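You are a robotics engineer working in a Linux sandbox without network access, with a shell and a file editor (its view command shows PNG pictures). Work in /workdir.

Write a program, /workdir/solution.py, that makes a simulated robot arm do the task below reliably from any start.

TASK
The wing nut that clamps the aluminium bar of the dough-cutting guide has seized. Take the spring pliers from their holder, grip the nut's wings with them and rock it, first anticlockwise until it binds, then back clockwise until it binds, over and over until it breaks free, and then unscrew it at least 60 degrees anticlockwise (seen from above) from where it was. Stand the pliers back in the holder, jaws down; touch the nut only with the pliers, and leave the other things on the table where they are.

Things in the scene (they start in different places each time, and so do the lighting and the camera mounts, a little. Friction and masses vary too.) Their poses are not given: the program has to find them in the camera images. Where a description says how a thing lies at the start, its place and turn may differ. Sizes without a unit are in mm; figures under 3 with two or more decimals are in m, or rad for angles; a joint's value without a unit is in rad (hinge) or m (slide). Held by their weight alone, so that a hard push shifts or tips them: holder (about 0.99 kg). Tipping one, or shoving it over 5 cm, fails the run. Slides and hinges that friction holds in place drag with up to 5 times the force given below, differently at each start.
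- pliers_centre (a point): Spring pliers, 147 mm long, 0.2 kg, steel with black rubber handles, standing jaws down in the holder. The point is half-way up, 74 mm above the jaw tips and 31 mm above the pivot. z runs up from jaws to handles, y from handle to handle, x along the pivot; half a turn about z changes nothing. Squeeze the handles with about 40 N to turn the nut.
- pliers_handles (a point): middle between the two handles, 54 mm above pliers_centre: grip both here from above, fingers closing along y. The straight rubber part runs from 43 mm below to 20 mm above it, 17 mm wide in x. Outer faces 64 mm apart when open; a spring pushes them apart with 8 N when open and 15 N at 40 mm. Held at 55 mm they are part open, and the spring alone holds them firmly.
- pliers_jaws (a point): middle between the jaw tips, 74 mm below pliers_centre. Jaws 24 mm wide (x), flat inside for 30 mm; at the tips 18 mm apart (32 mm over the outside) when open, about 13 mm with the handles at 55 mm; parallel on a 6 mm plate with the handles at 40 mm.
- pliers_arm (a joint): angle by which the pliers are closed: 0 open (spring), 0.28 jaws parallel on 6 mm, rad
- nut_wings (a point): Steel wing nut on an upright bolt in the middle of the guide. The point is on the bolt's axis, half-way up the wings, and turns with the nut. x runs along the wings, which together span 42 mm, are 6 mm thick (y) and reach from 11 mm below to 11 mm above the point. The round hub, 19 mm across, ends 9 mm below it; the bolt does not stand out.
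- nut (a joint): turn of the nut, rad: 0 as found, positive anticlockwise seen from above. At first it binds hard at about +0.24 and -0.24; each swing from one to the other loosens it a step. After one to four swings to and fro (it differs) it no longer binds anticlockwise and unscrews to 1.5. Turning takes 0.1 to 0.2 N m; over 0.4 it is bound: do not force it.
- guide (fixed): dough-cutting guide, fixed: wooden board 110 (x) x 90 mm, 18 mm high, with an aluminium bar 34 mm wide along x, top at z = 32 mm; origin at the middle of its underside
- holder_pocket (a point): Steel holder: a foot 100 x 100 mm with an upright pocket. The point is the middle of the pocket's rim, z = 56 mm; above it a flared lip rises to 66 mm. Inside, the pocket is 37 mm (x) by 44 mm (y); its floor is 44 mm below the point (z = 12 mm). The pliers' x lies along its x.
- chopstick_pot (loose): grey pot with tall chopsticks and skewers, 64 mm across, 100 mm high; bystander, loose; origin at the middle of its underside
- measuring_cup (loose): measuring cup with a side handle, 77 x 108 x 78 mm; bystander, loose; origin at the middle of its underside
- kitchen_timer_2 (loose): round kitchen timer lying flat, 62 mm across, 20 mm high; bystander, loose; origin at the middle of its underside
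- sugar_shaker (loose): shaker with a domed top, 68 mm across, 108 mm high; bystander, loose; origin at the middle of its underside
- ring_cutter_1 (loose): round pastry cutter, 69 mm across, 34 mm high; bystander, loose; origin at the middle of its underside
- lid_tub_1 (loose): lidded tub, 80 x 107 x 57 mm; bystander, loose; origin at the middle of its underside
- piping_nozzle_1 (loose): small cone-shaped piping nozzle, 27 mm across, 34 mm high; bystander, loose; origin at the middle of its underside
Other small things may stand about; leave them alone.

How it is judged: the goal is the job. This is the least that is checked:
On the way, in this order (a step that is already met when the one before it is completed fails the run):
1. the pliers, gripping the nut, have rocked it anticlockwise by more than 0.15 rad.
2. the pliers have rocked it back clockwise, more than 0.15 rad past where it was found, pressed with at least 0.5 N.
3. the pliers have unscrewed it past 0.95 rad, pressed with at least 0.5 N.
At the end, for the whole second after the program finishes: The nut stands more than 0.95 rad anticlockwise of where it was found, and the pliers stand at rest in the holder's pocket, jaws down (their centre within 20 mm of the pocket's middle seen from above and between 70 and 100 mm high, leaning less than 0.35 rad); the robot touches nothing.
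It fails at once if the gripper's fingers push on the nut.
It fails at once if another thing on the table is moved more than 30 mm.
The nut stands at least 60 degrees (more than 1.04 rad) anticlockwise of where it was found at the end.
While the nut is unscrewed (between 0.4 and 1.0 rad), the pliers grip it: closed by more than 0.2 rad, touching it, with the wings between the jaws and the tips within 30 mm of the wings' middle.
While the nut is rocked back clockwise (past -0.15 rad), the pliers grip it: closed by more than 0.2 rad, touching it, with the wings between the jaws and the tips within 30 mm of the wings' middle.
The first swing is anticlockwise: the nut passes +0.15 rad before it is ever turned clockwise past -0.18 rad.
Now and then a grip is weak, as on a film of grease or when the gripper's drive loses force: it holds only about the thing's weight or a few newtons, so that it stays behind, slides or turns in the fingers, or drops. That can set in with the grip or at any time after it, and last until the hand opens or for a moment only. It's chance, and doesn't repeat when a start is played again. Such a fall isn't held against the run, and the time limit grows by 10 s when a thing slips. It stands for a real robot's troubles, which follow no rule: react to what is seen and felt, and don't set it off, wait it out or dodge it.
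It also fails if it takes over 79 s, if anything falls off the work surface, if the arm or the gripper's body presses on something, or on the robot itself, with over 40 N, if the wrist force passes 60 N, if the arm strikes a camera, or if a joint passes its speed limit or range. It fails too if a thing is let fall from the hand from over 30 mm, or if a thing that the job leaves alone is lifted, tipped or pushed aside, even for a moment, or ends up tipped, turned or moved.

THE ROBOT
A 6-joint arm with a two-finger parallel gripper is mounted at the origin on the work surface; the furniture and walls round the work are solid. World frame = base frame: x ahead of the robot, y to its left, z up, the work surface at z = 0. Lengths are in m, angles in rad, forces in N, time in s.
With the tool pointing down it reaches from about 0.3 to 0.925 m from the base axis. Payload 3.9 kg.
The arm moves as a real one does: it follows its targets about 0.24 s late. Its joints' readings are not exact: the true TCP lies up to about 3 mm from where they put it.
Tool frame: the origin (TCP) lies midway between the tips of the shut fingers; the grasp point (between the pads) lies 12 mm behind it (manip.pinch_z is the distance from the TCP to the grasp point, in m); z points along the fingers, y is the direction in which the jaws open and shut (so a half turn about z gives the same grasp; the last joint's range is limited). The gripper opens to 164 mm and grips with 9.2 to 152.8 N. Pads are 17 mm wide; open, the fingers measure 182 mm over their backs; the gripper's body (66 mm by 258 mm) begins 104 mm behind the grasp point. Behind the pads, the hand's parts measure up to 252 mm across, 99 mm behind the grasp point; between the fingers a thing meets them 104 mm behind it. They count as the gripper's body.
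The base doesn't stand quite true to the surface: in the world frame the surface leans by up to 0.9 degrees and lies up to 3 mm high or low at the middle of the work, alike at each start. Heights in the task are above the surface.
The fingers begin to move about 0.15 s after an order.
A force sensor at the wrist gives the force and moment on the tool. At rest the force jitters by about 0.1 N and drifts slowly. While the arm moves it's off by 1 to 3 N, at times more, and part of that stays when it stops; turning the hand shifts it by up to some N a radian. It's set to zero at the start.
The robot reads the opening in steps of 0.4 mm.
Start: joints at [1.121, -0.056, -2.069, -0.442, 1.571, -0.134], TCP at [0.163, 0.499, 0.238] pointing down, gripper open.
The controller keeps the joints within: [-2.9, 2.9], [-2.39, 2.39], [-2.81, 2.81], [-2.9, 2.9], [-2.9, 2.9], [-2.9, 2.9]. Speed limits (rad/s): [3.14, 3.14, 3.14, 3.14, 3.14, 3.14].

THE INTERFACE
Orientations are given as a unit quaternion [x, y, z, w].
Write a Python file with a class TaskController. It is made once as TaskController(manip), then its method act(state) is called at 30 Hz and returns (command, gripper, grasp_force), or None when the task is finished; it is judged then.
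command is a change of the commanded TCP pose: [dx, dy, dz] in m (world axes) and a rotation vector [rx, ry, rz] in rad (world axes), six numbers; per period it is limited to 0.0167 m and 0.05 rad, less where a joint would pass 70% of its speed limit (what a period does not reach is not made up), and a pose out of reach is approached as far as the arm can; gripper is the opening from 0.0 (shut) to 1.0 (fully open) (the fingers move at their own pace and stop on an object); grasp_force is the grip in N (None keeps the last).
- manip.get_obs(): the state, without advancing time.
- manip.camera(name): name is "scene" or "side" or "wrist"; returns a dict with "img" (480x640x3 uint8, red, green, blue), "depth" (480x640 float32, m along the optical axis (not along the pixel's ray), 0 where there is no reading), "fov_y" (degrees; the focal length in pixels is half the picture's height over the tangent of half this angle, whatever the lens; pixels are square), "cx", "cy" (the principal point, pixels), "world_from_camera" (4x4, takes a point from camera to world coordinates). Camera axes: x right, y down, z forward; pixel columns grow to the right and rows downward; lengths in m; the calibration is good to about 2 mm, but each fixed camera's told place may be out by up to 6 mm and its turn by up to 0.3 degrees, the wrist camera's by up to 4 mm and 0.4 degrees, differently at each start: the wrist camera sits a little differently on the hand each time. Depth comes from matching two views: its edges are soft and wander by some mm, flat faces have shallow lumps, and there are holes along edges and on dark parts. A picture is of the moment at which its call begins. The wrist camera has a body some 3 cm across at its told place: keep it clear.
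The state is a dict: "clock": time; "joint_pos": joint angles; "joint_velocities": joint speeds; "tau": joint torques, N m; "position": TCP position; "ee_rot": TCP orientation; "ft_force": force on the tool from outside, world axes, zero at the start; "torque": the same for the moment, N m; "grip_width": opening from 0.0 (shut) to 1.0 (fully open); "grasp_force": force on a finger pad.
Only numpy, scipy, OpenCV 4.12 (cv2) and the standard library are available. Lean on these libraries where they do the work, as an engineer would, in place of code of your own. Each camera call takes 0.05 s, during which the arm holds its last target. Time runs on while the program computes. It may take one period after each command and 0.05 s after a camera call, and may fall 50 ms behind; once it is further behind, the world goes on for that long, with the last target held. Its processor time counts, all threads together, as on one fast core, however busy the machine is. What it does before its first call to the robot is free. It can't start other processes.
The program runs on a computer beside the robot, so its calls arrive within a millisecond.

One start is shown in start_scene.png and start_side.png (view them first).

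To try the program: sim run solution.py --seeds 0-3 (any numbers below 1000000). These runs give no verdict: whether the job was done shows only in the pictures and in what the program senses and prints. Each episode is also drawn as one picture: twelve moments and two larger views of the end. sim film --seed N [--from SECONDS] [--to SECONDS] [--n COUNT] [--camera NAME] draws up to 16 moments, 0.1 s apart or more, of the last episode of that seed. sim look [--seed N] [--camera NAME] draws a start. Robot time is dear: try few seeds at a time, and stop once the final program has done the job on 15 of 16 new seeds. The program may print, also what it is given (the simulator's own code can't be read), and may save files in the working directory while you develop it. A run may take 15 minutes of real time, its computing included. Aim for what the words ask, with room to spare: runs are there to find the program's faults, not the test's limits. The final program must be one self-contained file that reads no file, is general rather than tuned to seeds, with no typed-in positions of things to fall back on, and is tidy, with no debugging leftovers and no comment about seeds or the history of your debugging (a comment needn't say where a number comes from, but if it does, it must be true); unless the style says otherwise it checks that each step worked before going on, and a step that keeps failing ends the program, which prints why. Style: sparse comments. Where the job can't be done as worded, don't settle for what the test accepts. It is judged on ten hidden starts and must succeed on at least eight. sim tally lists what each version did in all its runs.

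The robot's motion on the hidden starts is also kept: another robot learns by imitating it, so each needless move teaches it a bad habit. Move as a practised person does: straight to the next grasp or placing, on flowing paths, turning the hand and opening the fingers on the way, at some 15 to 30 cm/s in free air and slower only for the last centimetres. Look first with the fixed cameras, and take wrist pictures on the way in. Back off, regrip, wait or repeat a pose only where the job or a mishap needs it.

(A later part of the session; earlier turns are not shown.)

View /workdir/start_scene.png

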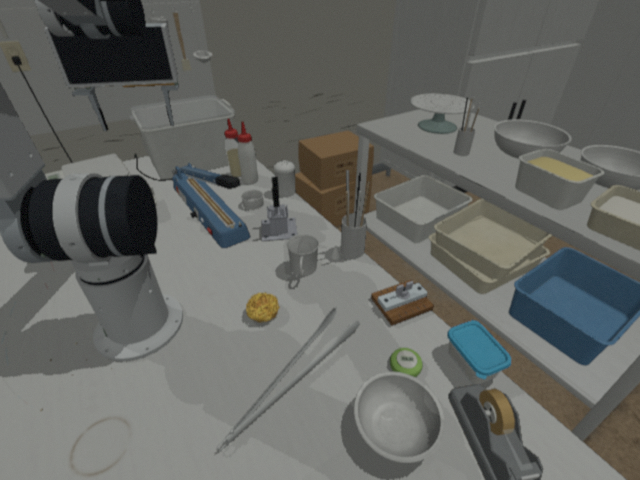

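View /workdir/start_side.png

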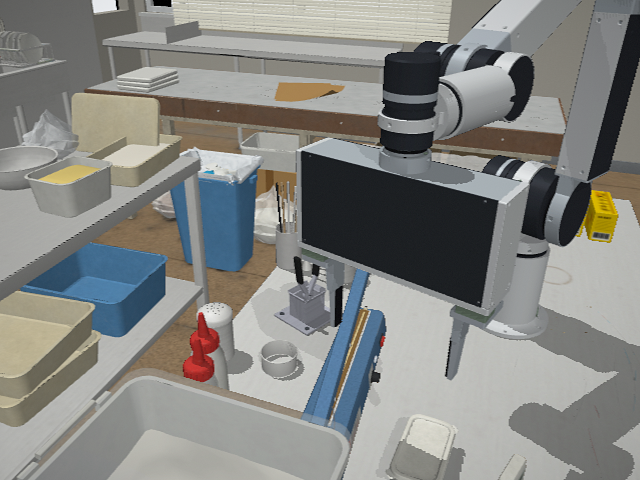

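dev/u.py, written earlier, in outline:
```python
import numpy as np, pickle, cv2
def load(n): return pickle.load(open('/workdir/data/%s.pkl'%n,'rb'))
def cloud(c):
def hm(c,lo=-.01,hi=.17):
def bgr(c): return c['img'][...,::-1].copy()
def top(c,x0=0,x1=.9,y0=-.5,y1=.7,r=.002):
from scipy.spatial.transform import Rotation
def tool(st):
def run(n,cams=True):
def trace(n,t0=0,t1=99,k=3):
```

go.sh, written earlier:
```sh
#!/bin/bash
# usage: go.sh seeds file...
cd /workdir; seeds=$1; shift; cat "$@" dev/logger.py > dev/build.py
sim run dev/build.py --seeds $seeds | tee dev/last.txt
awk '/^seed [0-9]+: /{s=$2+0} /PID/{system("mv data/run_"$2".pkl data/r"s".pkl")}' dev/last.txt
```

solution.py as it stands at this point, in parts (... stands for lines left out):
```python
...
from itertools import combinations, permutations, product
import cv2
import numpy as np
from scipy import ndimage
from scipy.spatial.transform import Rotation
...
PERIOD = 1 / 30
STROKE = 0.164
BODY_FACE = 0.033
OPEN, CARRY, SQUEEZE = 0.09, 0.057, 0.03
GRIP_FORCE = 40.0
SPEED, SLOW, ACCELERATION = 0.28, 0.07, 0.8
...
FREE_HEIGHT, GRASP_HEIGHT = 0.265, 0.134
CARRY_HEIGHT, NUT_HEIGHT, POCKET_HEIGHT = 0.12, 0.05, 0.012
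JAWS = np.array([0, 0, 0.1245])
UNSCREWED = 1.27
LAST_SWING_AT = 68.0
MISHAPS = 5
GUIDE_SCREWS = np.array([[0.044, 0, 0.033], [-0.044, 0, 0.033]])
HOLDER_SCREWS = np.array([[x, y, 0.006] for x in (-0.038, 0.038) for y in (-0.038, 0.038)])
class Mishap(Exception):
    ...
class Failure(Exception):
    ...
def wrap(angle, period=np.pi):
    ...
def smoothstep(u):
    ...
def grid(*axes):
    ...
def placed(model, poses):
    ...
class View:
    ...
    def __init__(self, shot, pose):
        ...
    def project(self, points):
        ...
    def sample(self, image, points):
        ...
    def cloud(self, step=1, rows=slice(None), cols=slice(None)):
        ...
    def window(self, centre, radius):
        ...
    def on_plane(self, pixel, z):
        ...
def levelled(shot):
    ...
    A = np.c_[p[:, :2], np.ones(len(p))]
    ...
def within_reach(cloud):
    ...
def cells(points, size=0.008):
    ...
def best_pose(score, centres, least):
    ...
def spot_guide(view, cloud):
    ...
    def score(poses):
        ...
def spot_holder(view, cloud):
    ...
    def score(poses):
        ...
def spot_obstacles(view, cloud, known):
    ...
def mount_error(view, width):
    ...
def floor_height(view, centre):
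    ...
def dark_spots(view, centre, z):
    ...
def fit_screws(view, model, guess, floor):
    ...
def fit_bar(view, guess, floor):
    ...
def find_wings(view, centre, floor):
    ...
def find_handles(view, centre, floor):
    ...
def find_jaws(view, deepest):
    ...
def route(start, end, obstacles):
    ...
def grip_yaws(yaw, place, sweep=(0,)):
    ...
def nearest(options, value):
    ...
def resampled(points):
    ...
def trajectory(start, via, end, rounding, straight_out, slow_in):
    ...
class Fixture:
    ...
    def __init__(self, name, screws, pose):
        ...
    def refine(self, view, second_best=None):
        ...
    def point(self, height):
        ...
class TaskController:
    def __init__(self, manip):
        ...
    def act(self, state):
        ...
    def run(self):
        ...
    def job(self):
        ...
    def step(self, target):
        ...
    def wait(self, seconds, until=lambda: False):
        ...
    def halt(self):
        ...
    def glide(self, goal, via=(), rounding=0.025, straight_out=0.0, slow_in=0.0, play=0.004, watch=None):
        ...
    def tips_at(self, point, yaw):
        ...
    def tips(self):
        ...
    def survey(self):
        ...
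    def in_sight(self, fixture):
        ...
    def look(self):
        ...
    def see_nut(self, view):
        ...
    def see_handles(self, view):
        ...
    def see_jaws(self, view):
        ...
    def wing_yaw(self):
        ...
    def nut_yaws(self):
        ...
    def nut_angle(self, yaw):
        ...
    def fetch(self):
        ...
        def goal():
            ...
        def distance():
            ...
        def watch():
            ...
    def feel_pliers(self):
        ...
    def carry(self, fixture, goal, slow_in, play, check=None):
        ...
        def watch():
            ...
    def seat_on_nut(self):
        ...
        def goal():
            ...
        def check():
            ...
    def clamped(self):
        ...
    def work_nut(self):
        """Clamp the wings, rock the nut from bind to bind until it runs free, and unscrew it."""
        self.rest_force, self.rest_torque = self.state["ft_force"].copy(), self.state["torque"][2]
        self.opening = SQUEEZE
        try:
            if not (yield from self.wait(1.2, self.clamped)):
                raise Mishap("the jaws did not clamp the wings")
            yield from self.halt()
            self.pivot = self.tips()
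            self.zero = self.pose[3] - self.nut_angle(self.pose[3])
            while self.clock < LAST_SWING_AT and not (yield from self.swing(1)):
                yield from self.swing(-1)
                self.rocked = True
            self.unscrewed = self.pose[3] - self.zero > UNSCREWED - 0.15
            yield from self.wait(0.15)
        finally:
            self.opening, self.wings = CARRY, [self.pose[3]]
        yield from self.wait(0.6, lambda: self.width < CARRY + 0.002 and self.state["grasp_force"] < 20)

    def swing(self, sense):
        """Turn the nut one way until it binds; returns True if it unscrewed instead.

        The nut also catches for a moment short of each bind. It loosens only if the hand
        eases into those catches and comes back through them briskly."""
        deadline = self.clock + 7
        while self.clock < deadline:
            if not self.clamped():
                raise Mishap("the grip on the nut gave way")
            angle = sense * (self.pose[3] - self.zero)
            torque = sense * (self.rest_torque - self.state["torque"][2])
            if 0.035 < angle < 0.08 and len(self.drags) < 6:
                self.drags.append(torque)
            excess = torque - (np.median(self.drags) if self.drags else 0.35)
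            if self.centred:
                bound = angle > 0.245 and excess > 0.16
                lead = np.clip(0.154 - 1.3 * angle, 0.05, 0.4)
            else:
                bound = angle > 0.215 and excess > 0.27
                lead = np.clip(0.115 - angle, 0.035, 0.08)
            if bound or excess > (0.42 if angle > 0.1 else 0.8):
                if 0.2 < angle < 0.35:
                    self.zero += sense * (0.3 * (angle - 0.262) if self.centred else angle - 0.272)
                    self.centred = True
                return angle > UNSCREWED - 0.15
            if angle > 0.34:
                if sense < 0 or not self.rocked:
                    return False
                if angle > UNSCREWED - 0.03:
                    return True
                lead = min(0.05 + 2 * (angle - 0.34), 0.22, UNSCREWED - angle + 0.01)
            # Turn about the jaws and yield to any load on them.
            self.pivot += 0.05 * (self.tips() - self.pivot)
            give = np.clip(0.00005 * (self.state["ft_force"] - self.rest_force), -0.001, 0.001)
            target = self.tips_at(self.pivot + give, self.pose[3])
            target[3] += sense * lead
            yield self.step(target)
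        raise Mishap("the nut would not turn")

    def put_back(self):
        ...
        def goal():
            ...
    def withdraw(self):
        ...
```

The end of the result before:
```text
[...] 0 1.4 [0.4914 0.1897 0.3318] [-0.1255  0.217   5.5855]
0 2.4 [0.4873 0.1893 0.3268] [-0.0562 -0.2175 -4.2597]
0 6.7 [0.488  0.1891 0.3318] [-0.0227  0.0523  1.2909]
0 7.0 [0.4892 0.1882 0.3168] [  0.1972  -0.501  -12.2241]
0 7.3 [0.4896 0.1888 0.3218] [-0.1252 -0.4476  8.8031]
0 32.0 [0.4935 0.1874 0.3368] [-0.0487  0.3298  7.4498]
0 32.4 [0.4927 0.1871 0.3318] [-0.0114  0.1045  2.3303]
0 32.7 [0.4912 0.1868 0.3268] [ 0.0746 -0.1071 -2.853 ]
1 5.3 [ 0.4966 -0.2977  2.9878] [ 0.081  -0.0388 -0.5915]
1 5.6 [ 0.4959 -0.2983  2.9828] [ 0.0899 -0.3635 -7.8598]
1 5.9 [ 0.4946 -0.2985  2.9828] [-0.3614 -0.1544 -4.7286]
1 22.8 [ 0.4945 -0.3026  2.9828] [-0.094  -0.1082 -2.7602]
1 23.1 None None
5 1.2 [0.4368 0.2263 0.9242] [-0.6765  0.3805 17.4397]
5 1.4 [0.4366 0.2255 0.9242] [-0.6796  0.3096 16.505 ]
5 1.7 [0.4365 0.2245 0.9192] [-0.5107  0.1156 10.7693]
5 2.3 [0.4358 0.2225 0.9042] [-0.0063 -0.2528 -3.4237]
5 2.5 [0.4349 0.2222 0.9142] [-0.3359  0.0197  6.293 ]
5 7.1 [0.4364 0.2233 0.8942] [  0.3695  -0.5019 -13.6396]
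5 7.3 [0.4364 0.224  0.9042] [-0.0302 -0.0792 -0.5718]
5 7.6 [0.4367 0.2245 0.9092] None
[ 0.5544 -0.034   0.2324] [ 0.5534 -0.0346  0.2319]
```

```bash
cd /workdir; dev/go.sh 7-14 solution.py | grep -v -e PID -e printed -e drawn; cd dev; python3 -c "
from u import *
plot(range(7,13))"
```

View /workdir/pics/d.png

```text
seed 7: ran (25.63 s)
  peaks (forces smoothed over 0.04 s; joint_speed as a share of its limit): {'wrist_N': 17.36, 'joint_speed': 0.54}
    3.5 fetched [0.45   0.1249 2.6303] True [[0.0015, -0.0008, -0.0042], [0.0018, -0.001, -0.0157]]
    6.9 seated [ 0.4938 -0.2699  0.652 ] [-0.03 -0.   -0.06] [-0.0008  0.0003  0.1239] 6
    19.6 worked 7 [0.27, -0.27, 0.26] [-0.25, 1.25] drag 0.35 zero-bar 0.009
    23.5 put back [-0.0005 -0.0003  0.1242] wings [1.27]
    24.3 stands [-0.0005  0.0007 -0.0036]
    Done: the nut is unscrewed and the pliers stand in the holder.
seed 8: ran (31.62 s, 0.06 s of it while the program computed)
  peaks (forces smoothed over 0.04 s; joint_speed as a share of its limit): {'wrist_N': 14.97, 'joint_speed': 0.41}
    4.8 fetched [ 0.4721 -0.2672  0.4727] True [[0.0007, 0.0013, -0.0271], [0.0006, 0.0016, -0.0258]]
    7.7 seated [0.4284 0.0389 0.3916] [-0.   -0.   -0.01 -0.02  0.02 -0.02  0.03] [-0.001   0.0001  0.1235] 5
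    25.8 worked 11 [0.27, -0.26, 0.26] [-0.26, 1.24] drag 0.29 zero-bar -0.007
    29.5 put back [-0.0015 -0.0009  0.1233] wings [1.27 1.24 1.24]
    30.3 stands [ 0.0004  0.0008 -0.0013]
    Done: the nut is unscrewed and the pliers stand in the holder.
seed 9: ran (28.38 s, 0.05 s of it while the program computed)
  peaks (forces smoothed over 0.04 s; joint_speed as a share of its limit): {'wrist_N': 14.41, 'joint_speed': 0.55}
    3.2 fetched [0.4157 0.2223 2.9623] True [[-0.0, 0.0009, 0.0027], [0.0001, 0.0007, -0.016]]
    6.7 seated [ 0.4991 -0.2105  2.9599] [-0.01 -0.03] [0.0009 0.0005 0.1255] 7
    22.2 worked 9 [0.27, -0.27, 0.26] [-0.26, 1.25] drag 0.32 zero-bar 0.011
    26.3 put back [0.0006 0.0006 0.1257] wings [1.27 1.22 1.25]
    27.0 stands [-0.0002  0.0009 -0.0065]
    Done: the nut is unscrewed and the pliers stand in the holder.
seed 10: ran (34.48 s)
  peaks (forces smoothed over 0.04 s; joint_speed as a share of its limit): {'wrist_N': 15.01, 'joint_speed': 0.41}
    4.3 fetched [ 0.4406 -0.1421  0.0899] True [[0.0011, 0.0002, -0.0302], [0.0011, 0.0001, -0.0267]]
    7.4 seated [0.5142 0.1935 0.1355] [-0.02  0.01  0.    0.03] [-0.0003  0.0001  0.1237] 6
    28.5 worked 13 [0.27, -0.26, 0.26] [-0.25, 1.24] drag 0.28 zero-bar 0.017
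    32.4 put back [-0.0019 -0.0015  0.1241] wings [1.27 1.27 1.25]
    33.1 stands [ 0.0005 -0.0002 -0.0013]
    Done: the nut is unscrewed and the pliers stand in the holder.
seed 11: ran (42.72 s, 0.05 s of it while the program computed)
  peaks (forces smoothed over 0.04 s; joint_speed as a share of its limit): {'wrist_N': 13.91, 'joint_speed': 0.41}
    4.3 fetched [ 0.4122 -0.1445  2.7917] True [[0.0008, -0.001, -0.003], [0.0005, 0.0004, 0.0082]]
    7.5 seated [0.4254 0.2221 2.674 ] [-0.   -0.01] [-0.     -0.0007  0.1242] 6
    36.8 worked 19 [0.27, -0.26, 0.26] [-0.25, 1.25] drag 0.33 zero-bar -0.001
    40.6 put back [ 0.0004 -0.0006  0.1251] wings [1.27 1.27 1.21 1.29]
    41.4 stands [-0.0007  0.0002  0.0019]
    Done: the nut is unscrewed and the pliers stand in the holder.
seed 12: ran (29.65 s)
  peaks (forces smoothed over 0.04 s; joint_speed as a share of its limit): {'wrist_N': 15.72, 'joint_speed': 0.41}
    4.6 fetched [ 0.4902 -0.2201  2.7767] True [[0.0003, 0.0004, 0.0241], [0.0002, 0.0003, 0.0195]]
    8.2 seated [0.4922 0.2339 2.5168] [ 0.02  0.01 -0.03  0.    0.04] [ 0.0003 -0.001   0.1228] 7
    23.4 worked 9 [0.27, -0.26, 0.26] [-0.26, 1.24] drag 0.25 zero-bar -0.001
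    27.5 put back [-0.0005 -0.0007  0.1235] wings [1.27 1.28 1.27 1.28]
    28.3 stands [ 0.     -0.     -0.0019]
    Done: the nut is unscrewed and the pliers stand in the holder.
seed 13: ran (33.76 s, 0.06 s of it while the program computed)
  peaks (forces smoothed over 0.04 s; joint_speed as a share of its limit): {'wrist_N': 14.45, 'joint_speed': 0.44}
    3.5 fetched [0.426  0.1371 2.7946] True [[0.0006, 0.0, -0.0166], [0.0005, 0.0, -0.0241]]
    6.9 seated [ 0.5315 -0.2794  2.4002] [-0.03 -0.04] [-0.0002  0.0007  0.1248] 7
    27.7 worked 13 [0.27, -0.26, 0.26] [-0.26, 1.24] drag 0.14 zero-bar -0.001
    31.6 put back [-0.0002  0.0007  0.1247] wings [1.27 1.23 1.26 1.3 ]
    32.4 stands [ 0.0005  0.0005 -0.0019]
    Done: the nut is unscrewed and the pliers stand in the holder.
seed 14: ran (36.07 s)
  peaks (forces smoothed over 0.04 s; joint_speed as a share of its limit): {'wrist_N': 18.85, 'joint_speed': 0.55}
    3.4 fetched [0.4843 0.1549 0.4425] True [[-0.0008, 0.0009, 0.0053], [-0.0004, 0.0006, -0.0012]]
    6.8 seated [ 0.4925 -0.2446  0.3041] [-0.    0.01  0.01] [0.     0.0004 0.1241] 7
    30.0 worked 15 [0.27, -0.26, 0.26] [-0.26, 1.24] drag 0.16 zero-bar 0.005
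    34.0 put back [-0.0009 -0.0017  0.1243] wings [1.27]
    34.7 stands [ 0.0005  0.0002 -0.0124]
    Done: the nut is unscrewed and the pliers stand in the holder.
8 run
```

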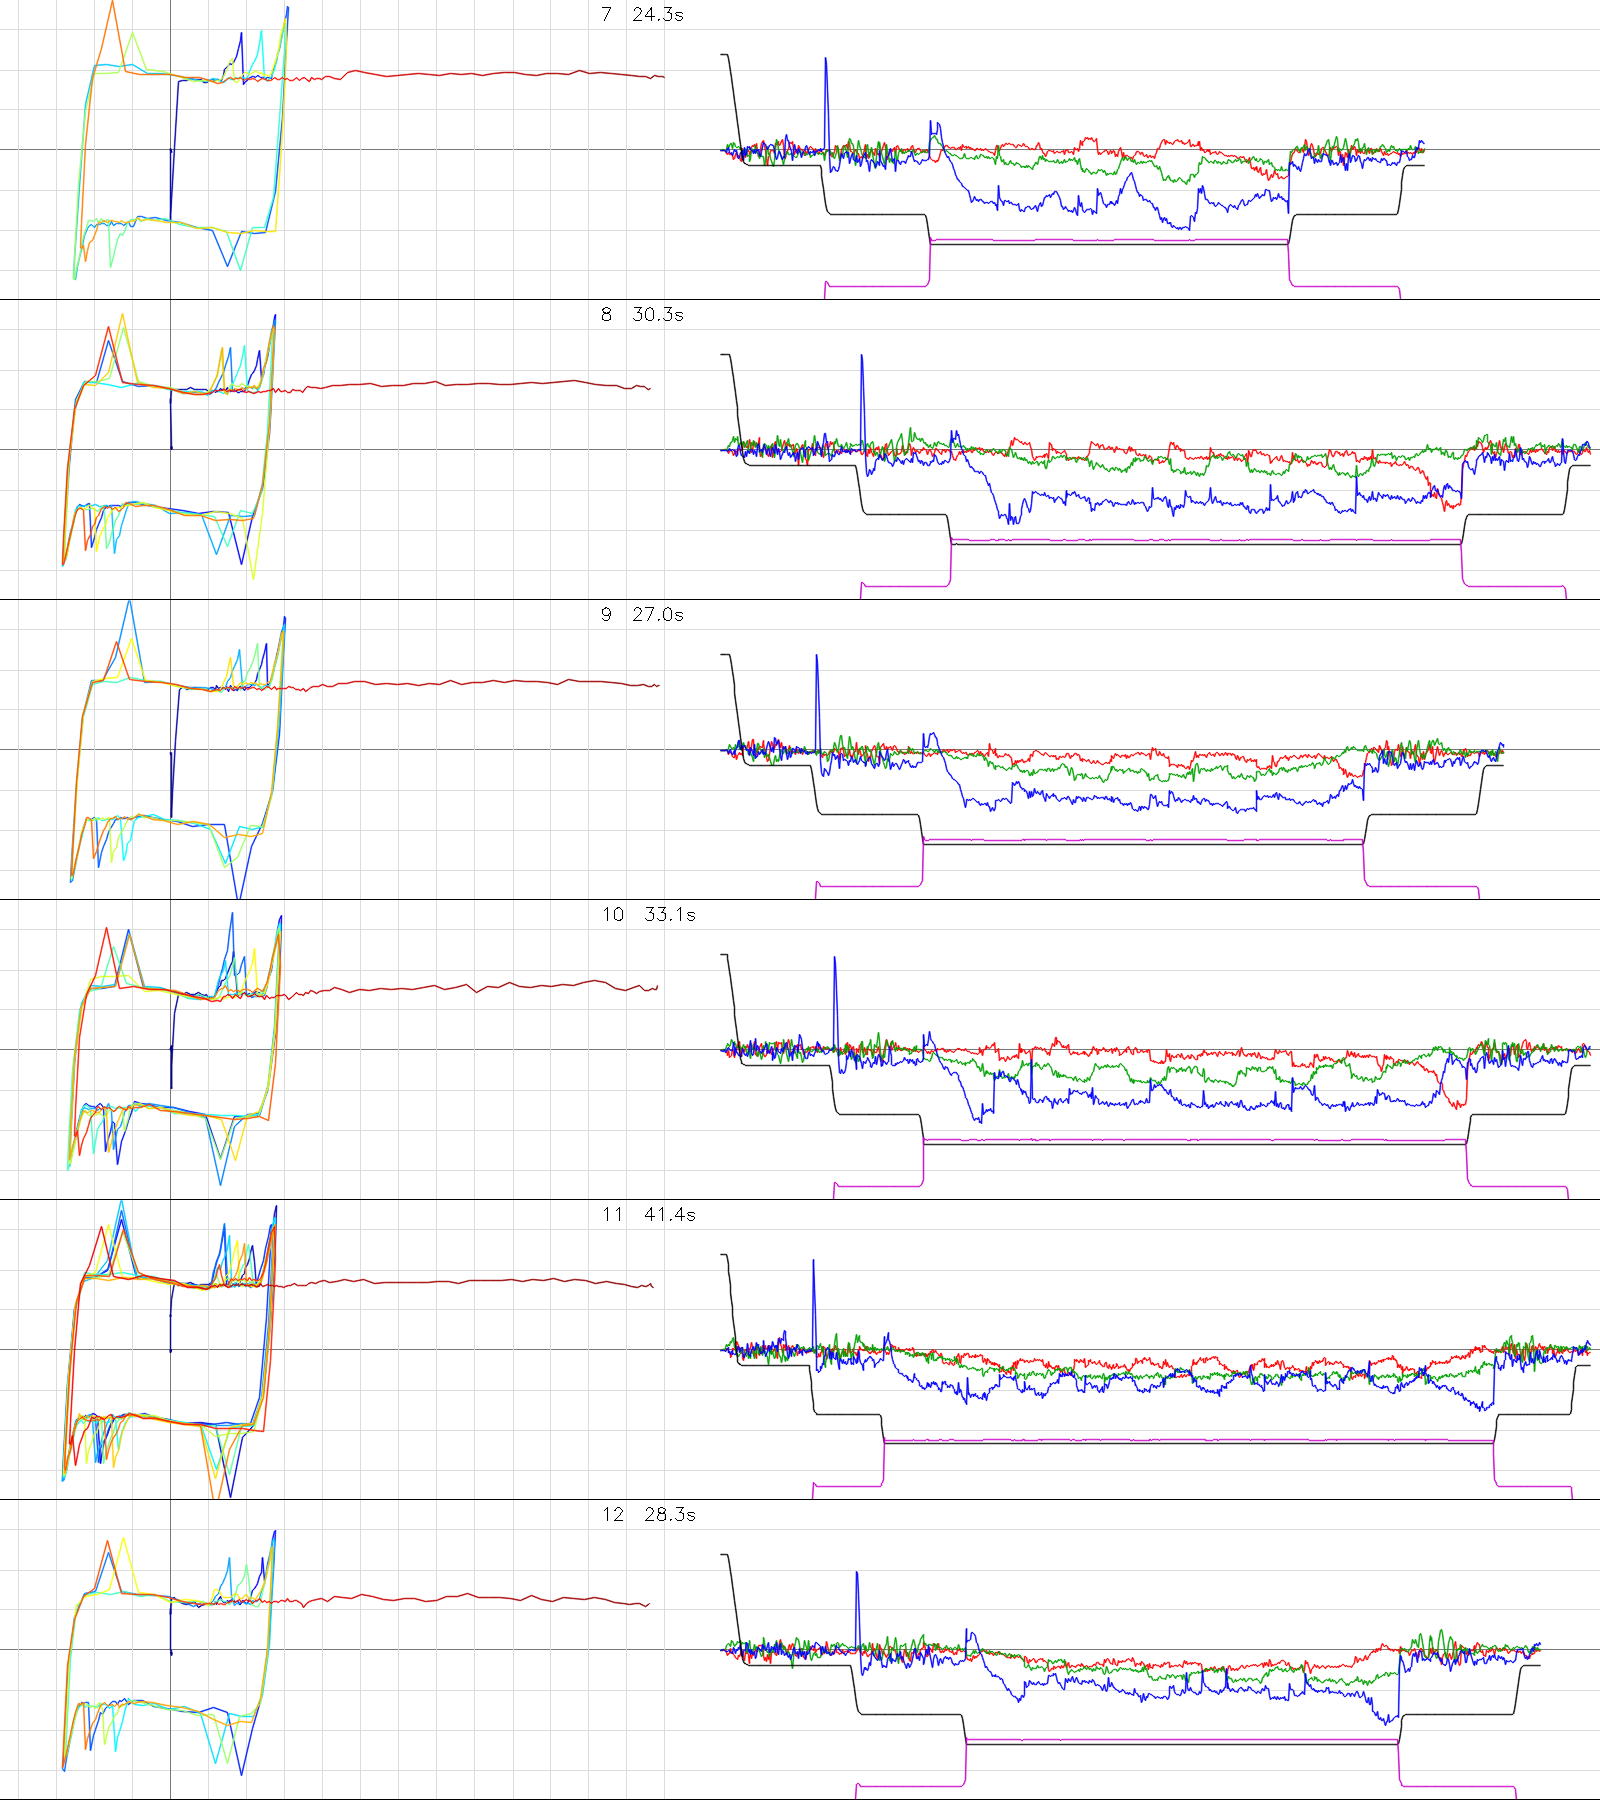

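```bash
cd /workdir; python3 - <<'E'
s=open('solution.py').read()
def rep(a,b):
    global s
    assert s.count(a)==1,a
    s=s.replace(a,b)
rep('''            self.pivot += 0.05 * (self.tips() - self.pivot)
            give = np.clip(0.00005 * (self.state["ft_force"] - self.rest_force), -0.001, 0.001)
            target = self.tips_at(self.pivot + give, self.pose[3])
''','''            self.give += 0.06 * (0.0002 * (self.state["ft_force"] - self.rest_force) - self.give)
            target = self.tips_at(self.pivot + self.give, self.pose[3])
''')
rep("self.pivot = self.tips()\n","self.pivot, self.give = self.tips(), np.zeros(3)\n")
open('solution.py','w').write(s)
E
cat > dev/inj1.py <<'E'

def _w(self):
    self.opening = SQUEEZE
    yield from self.wait(.7)
    self.opening = CARRY
    yield from self.wait(.5)
    f0 = self.state['ft_force'][2]; z0 = self.pose[2]
    while self.state['ft_force'][2] < f0 + 4 and self.target[2] > z0 - .014:
        yield self.step(self.target - [0, 0, .0007, 0])
    yield from self.halt()
    print('touch', self.pose[2] - z0, self.clock)
    self.opening = OPEN
    for i in range(6):
        yield from self.wait(.25)
        v = self.look()[0]; h = find_handles(v, self.guide.pose, self.guide.floor + .03)
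        print(round(self.clock, 2), self.width, None if h is None else h - self.guide.pose)
    raise Failure('test')
TaskController.work_nut = _w
E
dev/go.sh 8-10 solution.py dev/inj1.py | grep -v -e PID -e printed -e drawn; sim film --seed 9 --from 7.8 --to 10.5 --n 8 --camera wrist; cd dev; python3 -c "
from u import *
for n in (7,11,12,13,14):
  S=run(n,False)[1]; z=[s[0]['position'][2] for s in S if s[2]<.04]; g=[s[0]['grasp_force'] for s in S if s[2]==.057 and s[0]['grip_width']*164<58]; w=[s[0]['grip_width']*164 for s in S if s[2]<.04][20:]
  print(n,'z drift',round((z[-1]-z[20])*1e3,1),min(g),max(w),min(w),max(s[3] for s in S[1:]))"
```

```text
seed 8: ran (12.25 s)
  peaks (forces smoothed over 0.04 s; joint_speed as a share of its limit): {'wrist_N': 14.71, 'joint_speed': 0.26}
    4.8 fetched [ 0.4723 -0.2673  0.4736] True [[0.0005, 0.0013, -0.0266], [0.0004, 0.0017, -0.0257]]
    7.7 seated [0.4285 0.0387 0.3919] [-0.02 -0.04  0.01  0.04  0.    0.04] [-0.0008  0.0005  0.124 ] 5
    touch -0.005365671462989274 9.3833
    9.65 0.06882881872485676 [-0.0013  0.0004 -0.0039]
    9.9 0.08951724978666342 [ 0.0005  0.0023 -0.0064]
    10.15 0.08991510423015969 [ 0.0005  0.0023 -0.0048]
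    10.4 0.08991510423015969 [ 0.0005  0.0023 -0.0052]
    10.65 0.08991510423015969 [ 0.0006  0.0023 -0.0063]
    10.9 0.08991510423015969 [ 0.0006  0.0023 -0.0064]
    Stopped: test.
seed 9: ran (11.33 s)
  peaks (forces smoothed over 0.04 s; joint_speed as a share of its limit): {'wrist_N': 14.42, 'joint_speed': 0.27}
    3.2 fetched [0.4157 0.2224 2.9622] True [[0.0001, 0.0009, 0.0041], [0.0001, 0.0007, -0.0161]]
    6.7 seated [ 0.4991 -0.2109  2.9694] [-0.02 -0.04] [0.001  0.0002 0.1252] 7
    touch -0.006159357969576396 8.4667
    8.73 0.06882881872485676 [-0.0036  0.0012 -0.0246]
    8.98 0.08951724978666342 [-0.0002  0.0014 -0.0259]
    9.23 0.08991510423015969 [-0.0002  0.0013 -0.0275]
    9.48 0.08991510423015969 [-0.0002  0.0014 -0.0283]
    9.73 0.08991510423015969 [-0.0002  0.0013 -0.0258]
    9.98 0.08991510423015969 [-0.0002  0.0013 -0.0263]
    Stopped: test.
seed 10: ran (12.03 s)
  peaks (forces smoothed over 0.04 s; joint_speed as a share of its limit): {'wrist_N': 14.12, 'joint_speed': 0.27}
    4.3 fetched [ 0.4406 -0.1421  0.0899] True [[0.0011, 0.0002, -0.0302], [0.0011, 0.0001, -0.0267]]
    7.4 seated [0.5142 0.1935 0.1355] [-0.02  0.01  0.    0.03] [-0.0003  0.0001  0.1237] 6
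    touch -0.005247649188707265 9.1667
    9.43 0.06882881872485676 [-0.0012  0.0008  0.0011]
    9.68 0.08951724978666342 [-0.0003  0.0081 -0.0102]
    9.93 0.08991510423015969 [-0.0001  0.0081 -0.0113]
    10.18 0.08991510423015969 [-0.0001  0.0082 -0.0107]
    10.43 0.08991510423015969 [-0.0001  0.0081 -0.0116]
    10.68 0.08991510423015969 [-0.0001  0.0082 -0.0109]
    Stopped: test.
3 run
picture: /workdir/pics/part_0_9.png
7 z drift 1.1 8.81535173870148 37.000463245154215 37.000463245154215 0.03390755499999987
11 z drift 1.9 8.893912014900707 37.39831768865049 37.39831768865049 0.027331590999999933
12 z drift 1.5 8.916804571435932 37.000463245154215 37.000463245154215 0.03582653700000016
13 z drift 2.5 8.799344368466985 37.000463245154215 37.000463245154215 0.03132094399999996
14 z drift 3.2 8.864131242153235 37.000463245154215 37.000463245154215 0.035624068000000064
```

View /workdir/pics/part_0_9.png

```bash
cd /workdir/dev; python3 -c "
import sys; sys.path.insert(0,'..')
from u import *
import solution as s
for n,g in ((8,(.4285,.0387)),(9,(.4991,-.2109)),(10,(.5142,.1935))):
  nm,st,c=run(n)[0][-1]; P,ok=cloud(c); m=ok&(np.hypot(P[...,0]-g[0],P[...,1]-g[1])<.042)&(P[...,2]<.23); v=s.View(c,c['world_from_camera']); print(np.percentile(P[m][:,2],99)-s.floor_height(v,np.array(g)),st['position'][2])
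"
```

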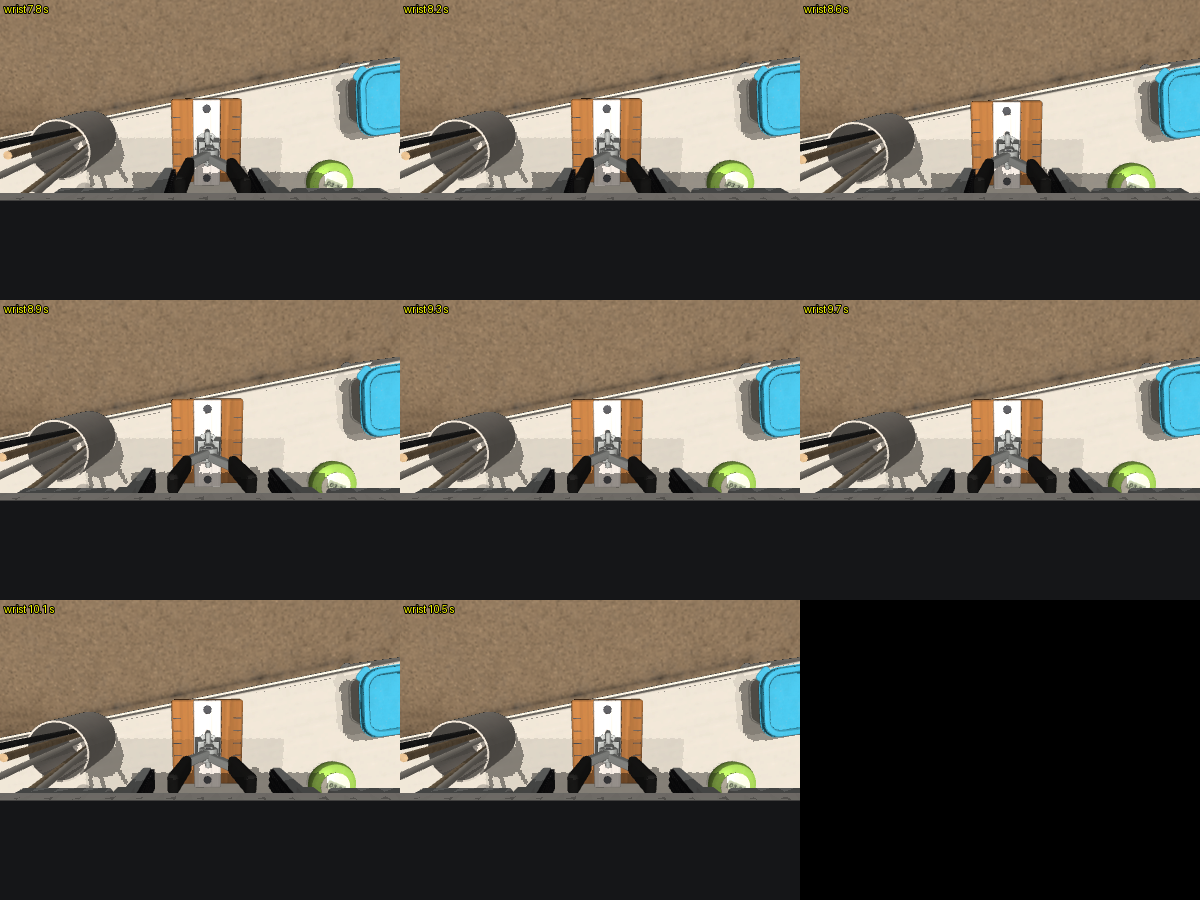

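```text
0.18366648077454917 0.16778161148820553
0.1828028252952108 0.16959772441989537
0.18900047030010494 0.16746300737422792
```

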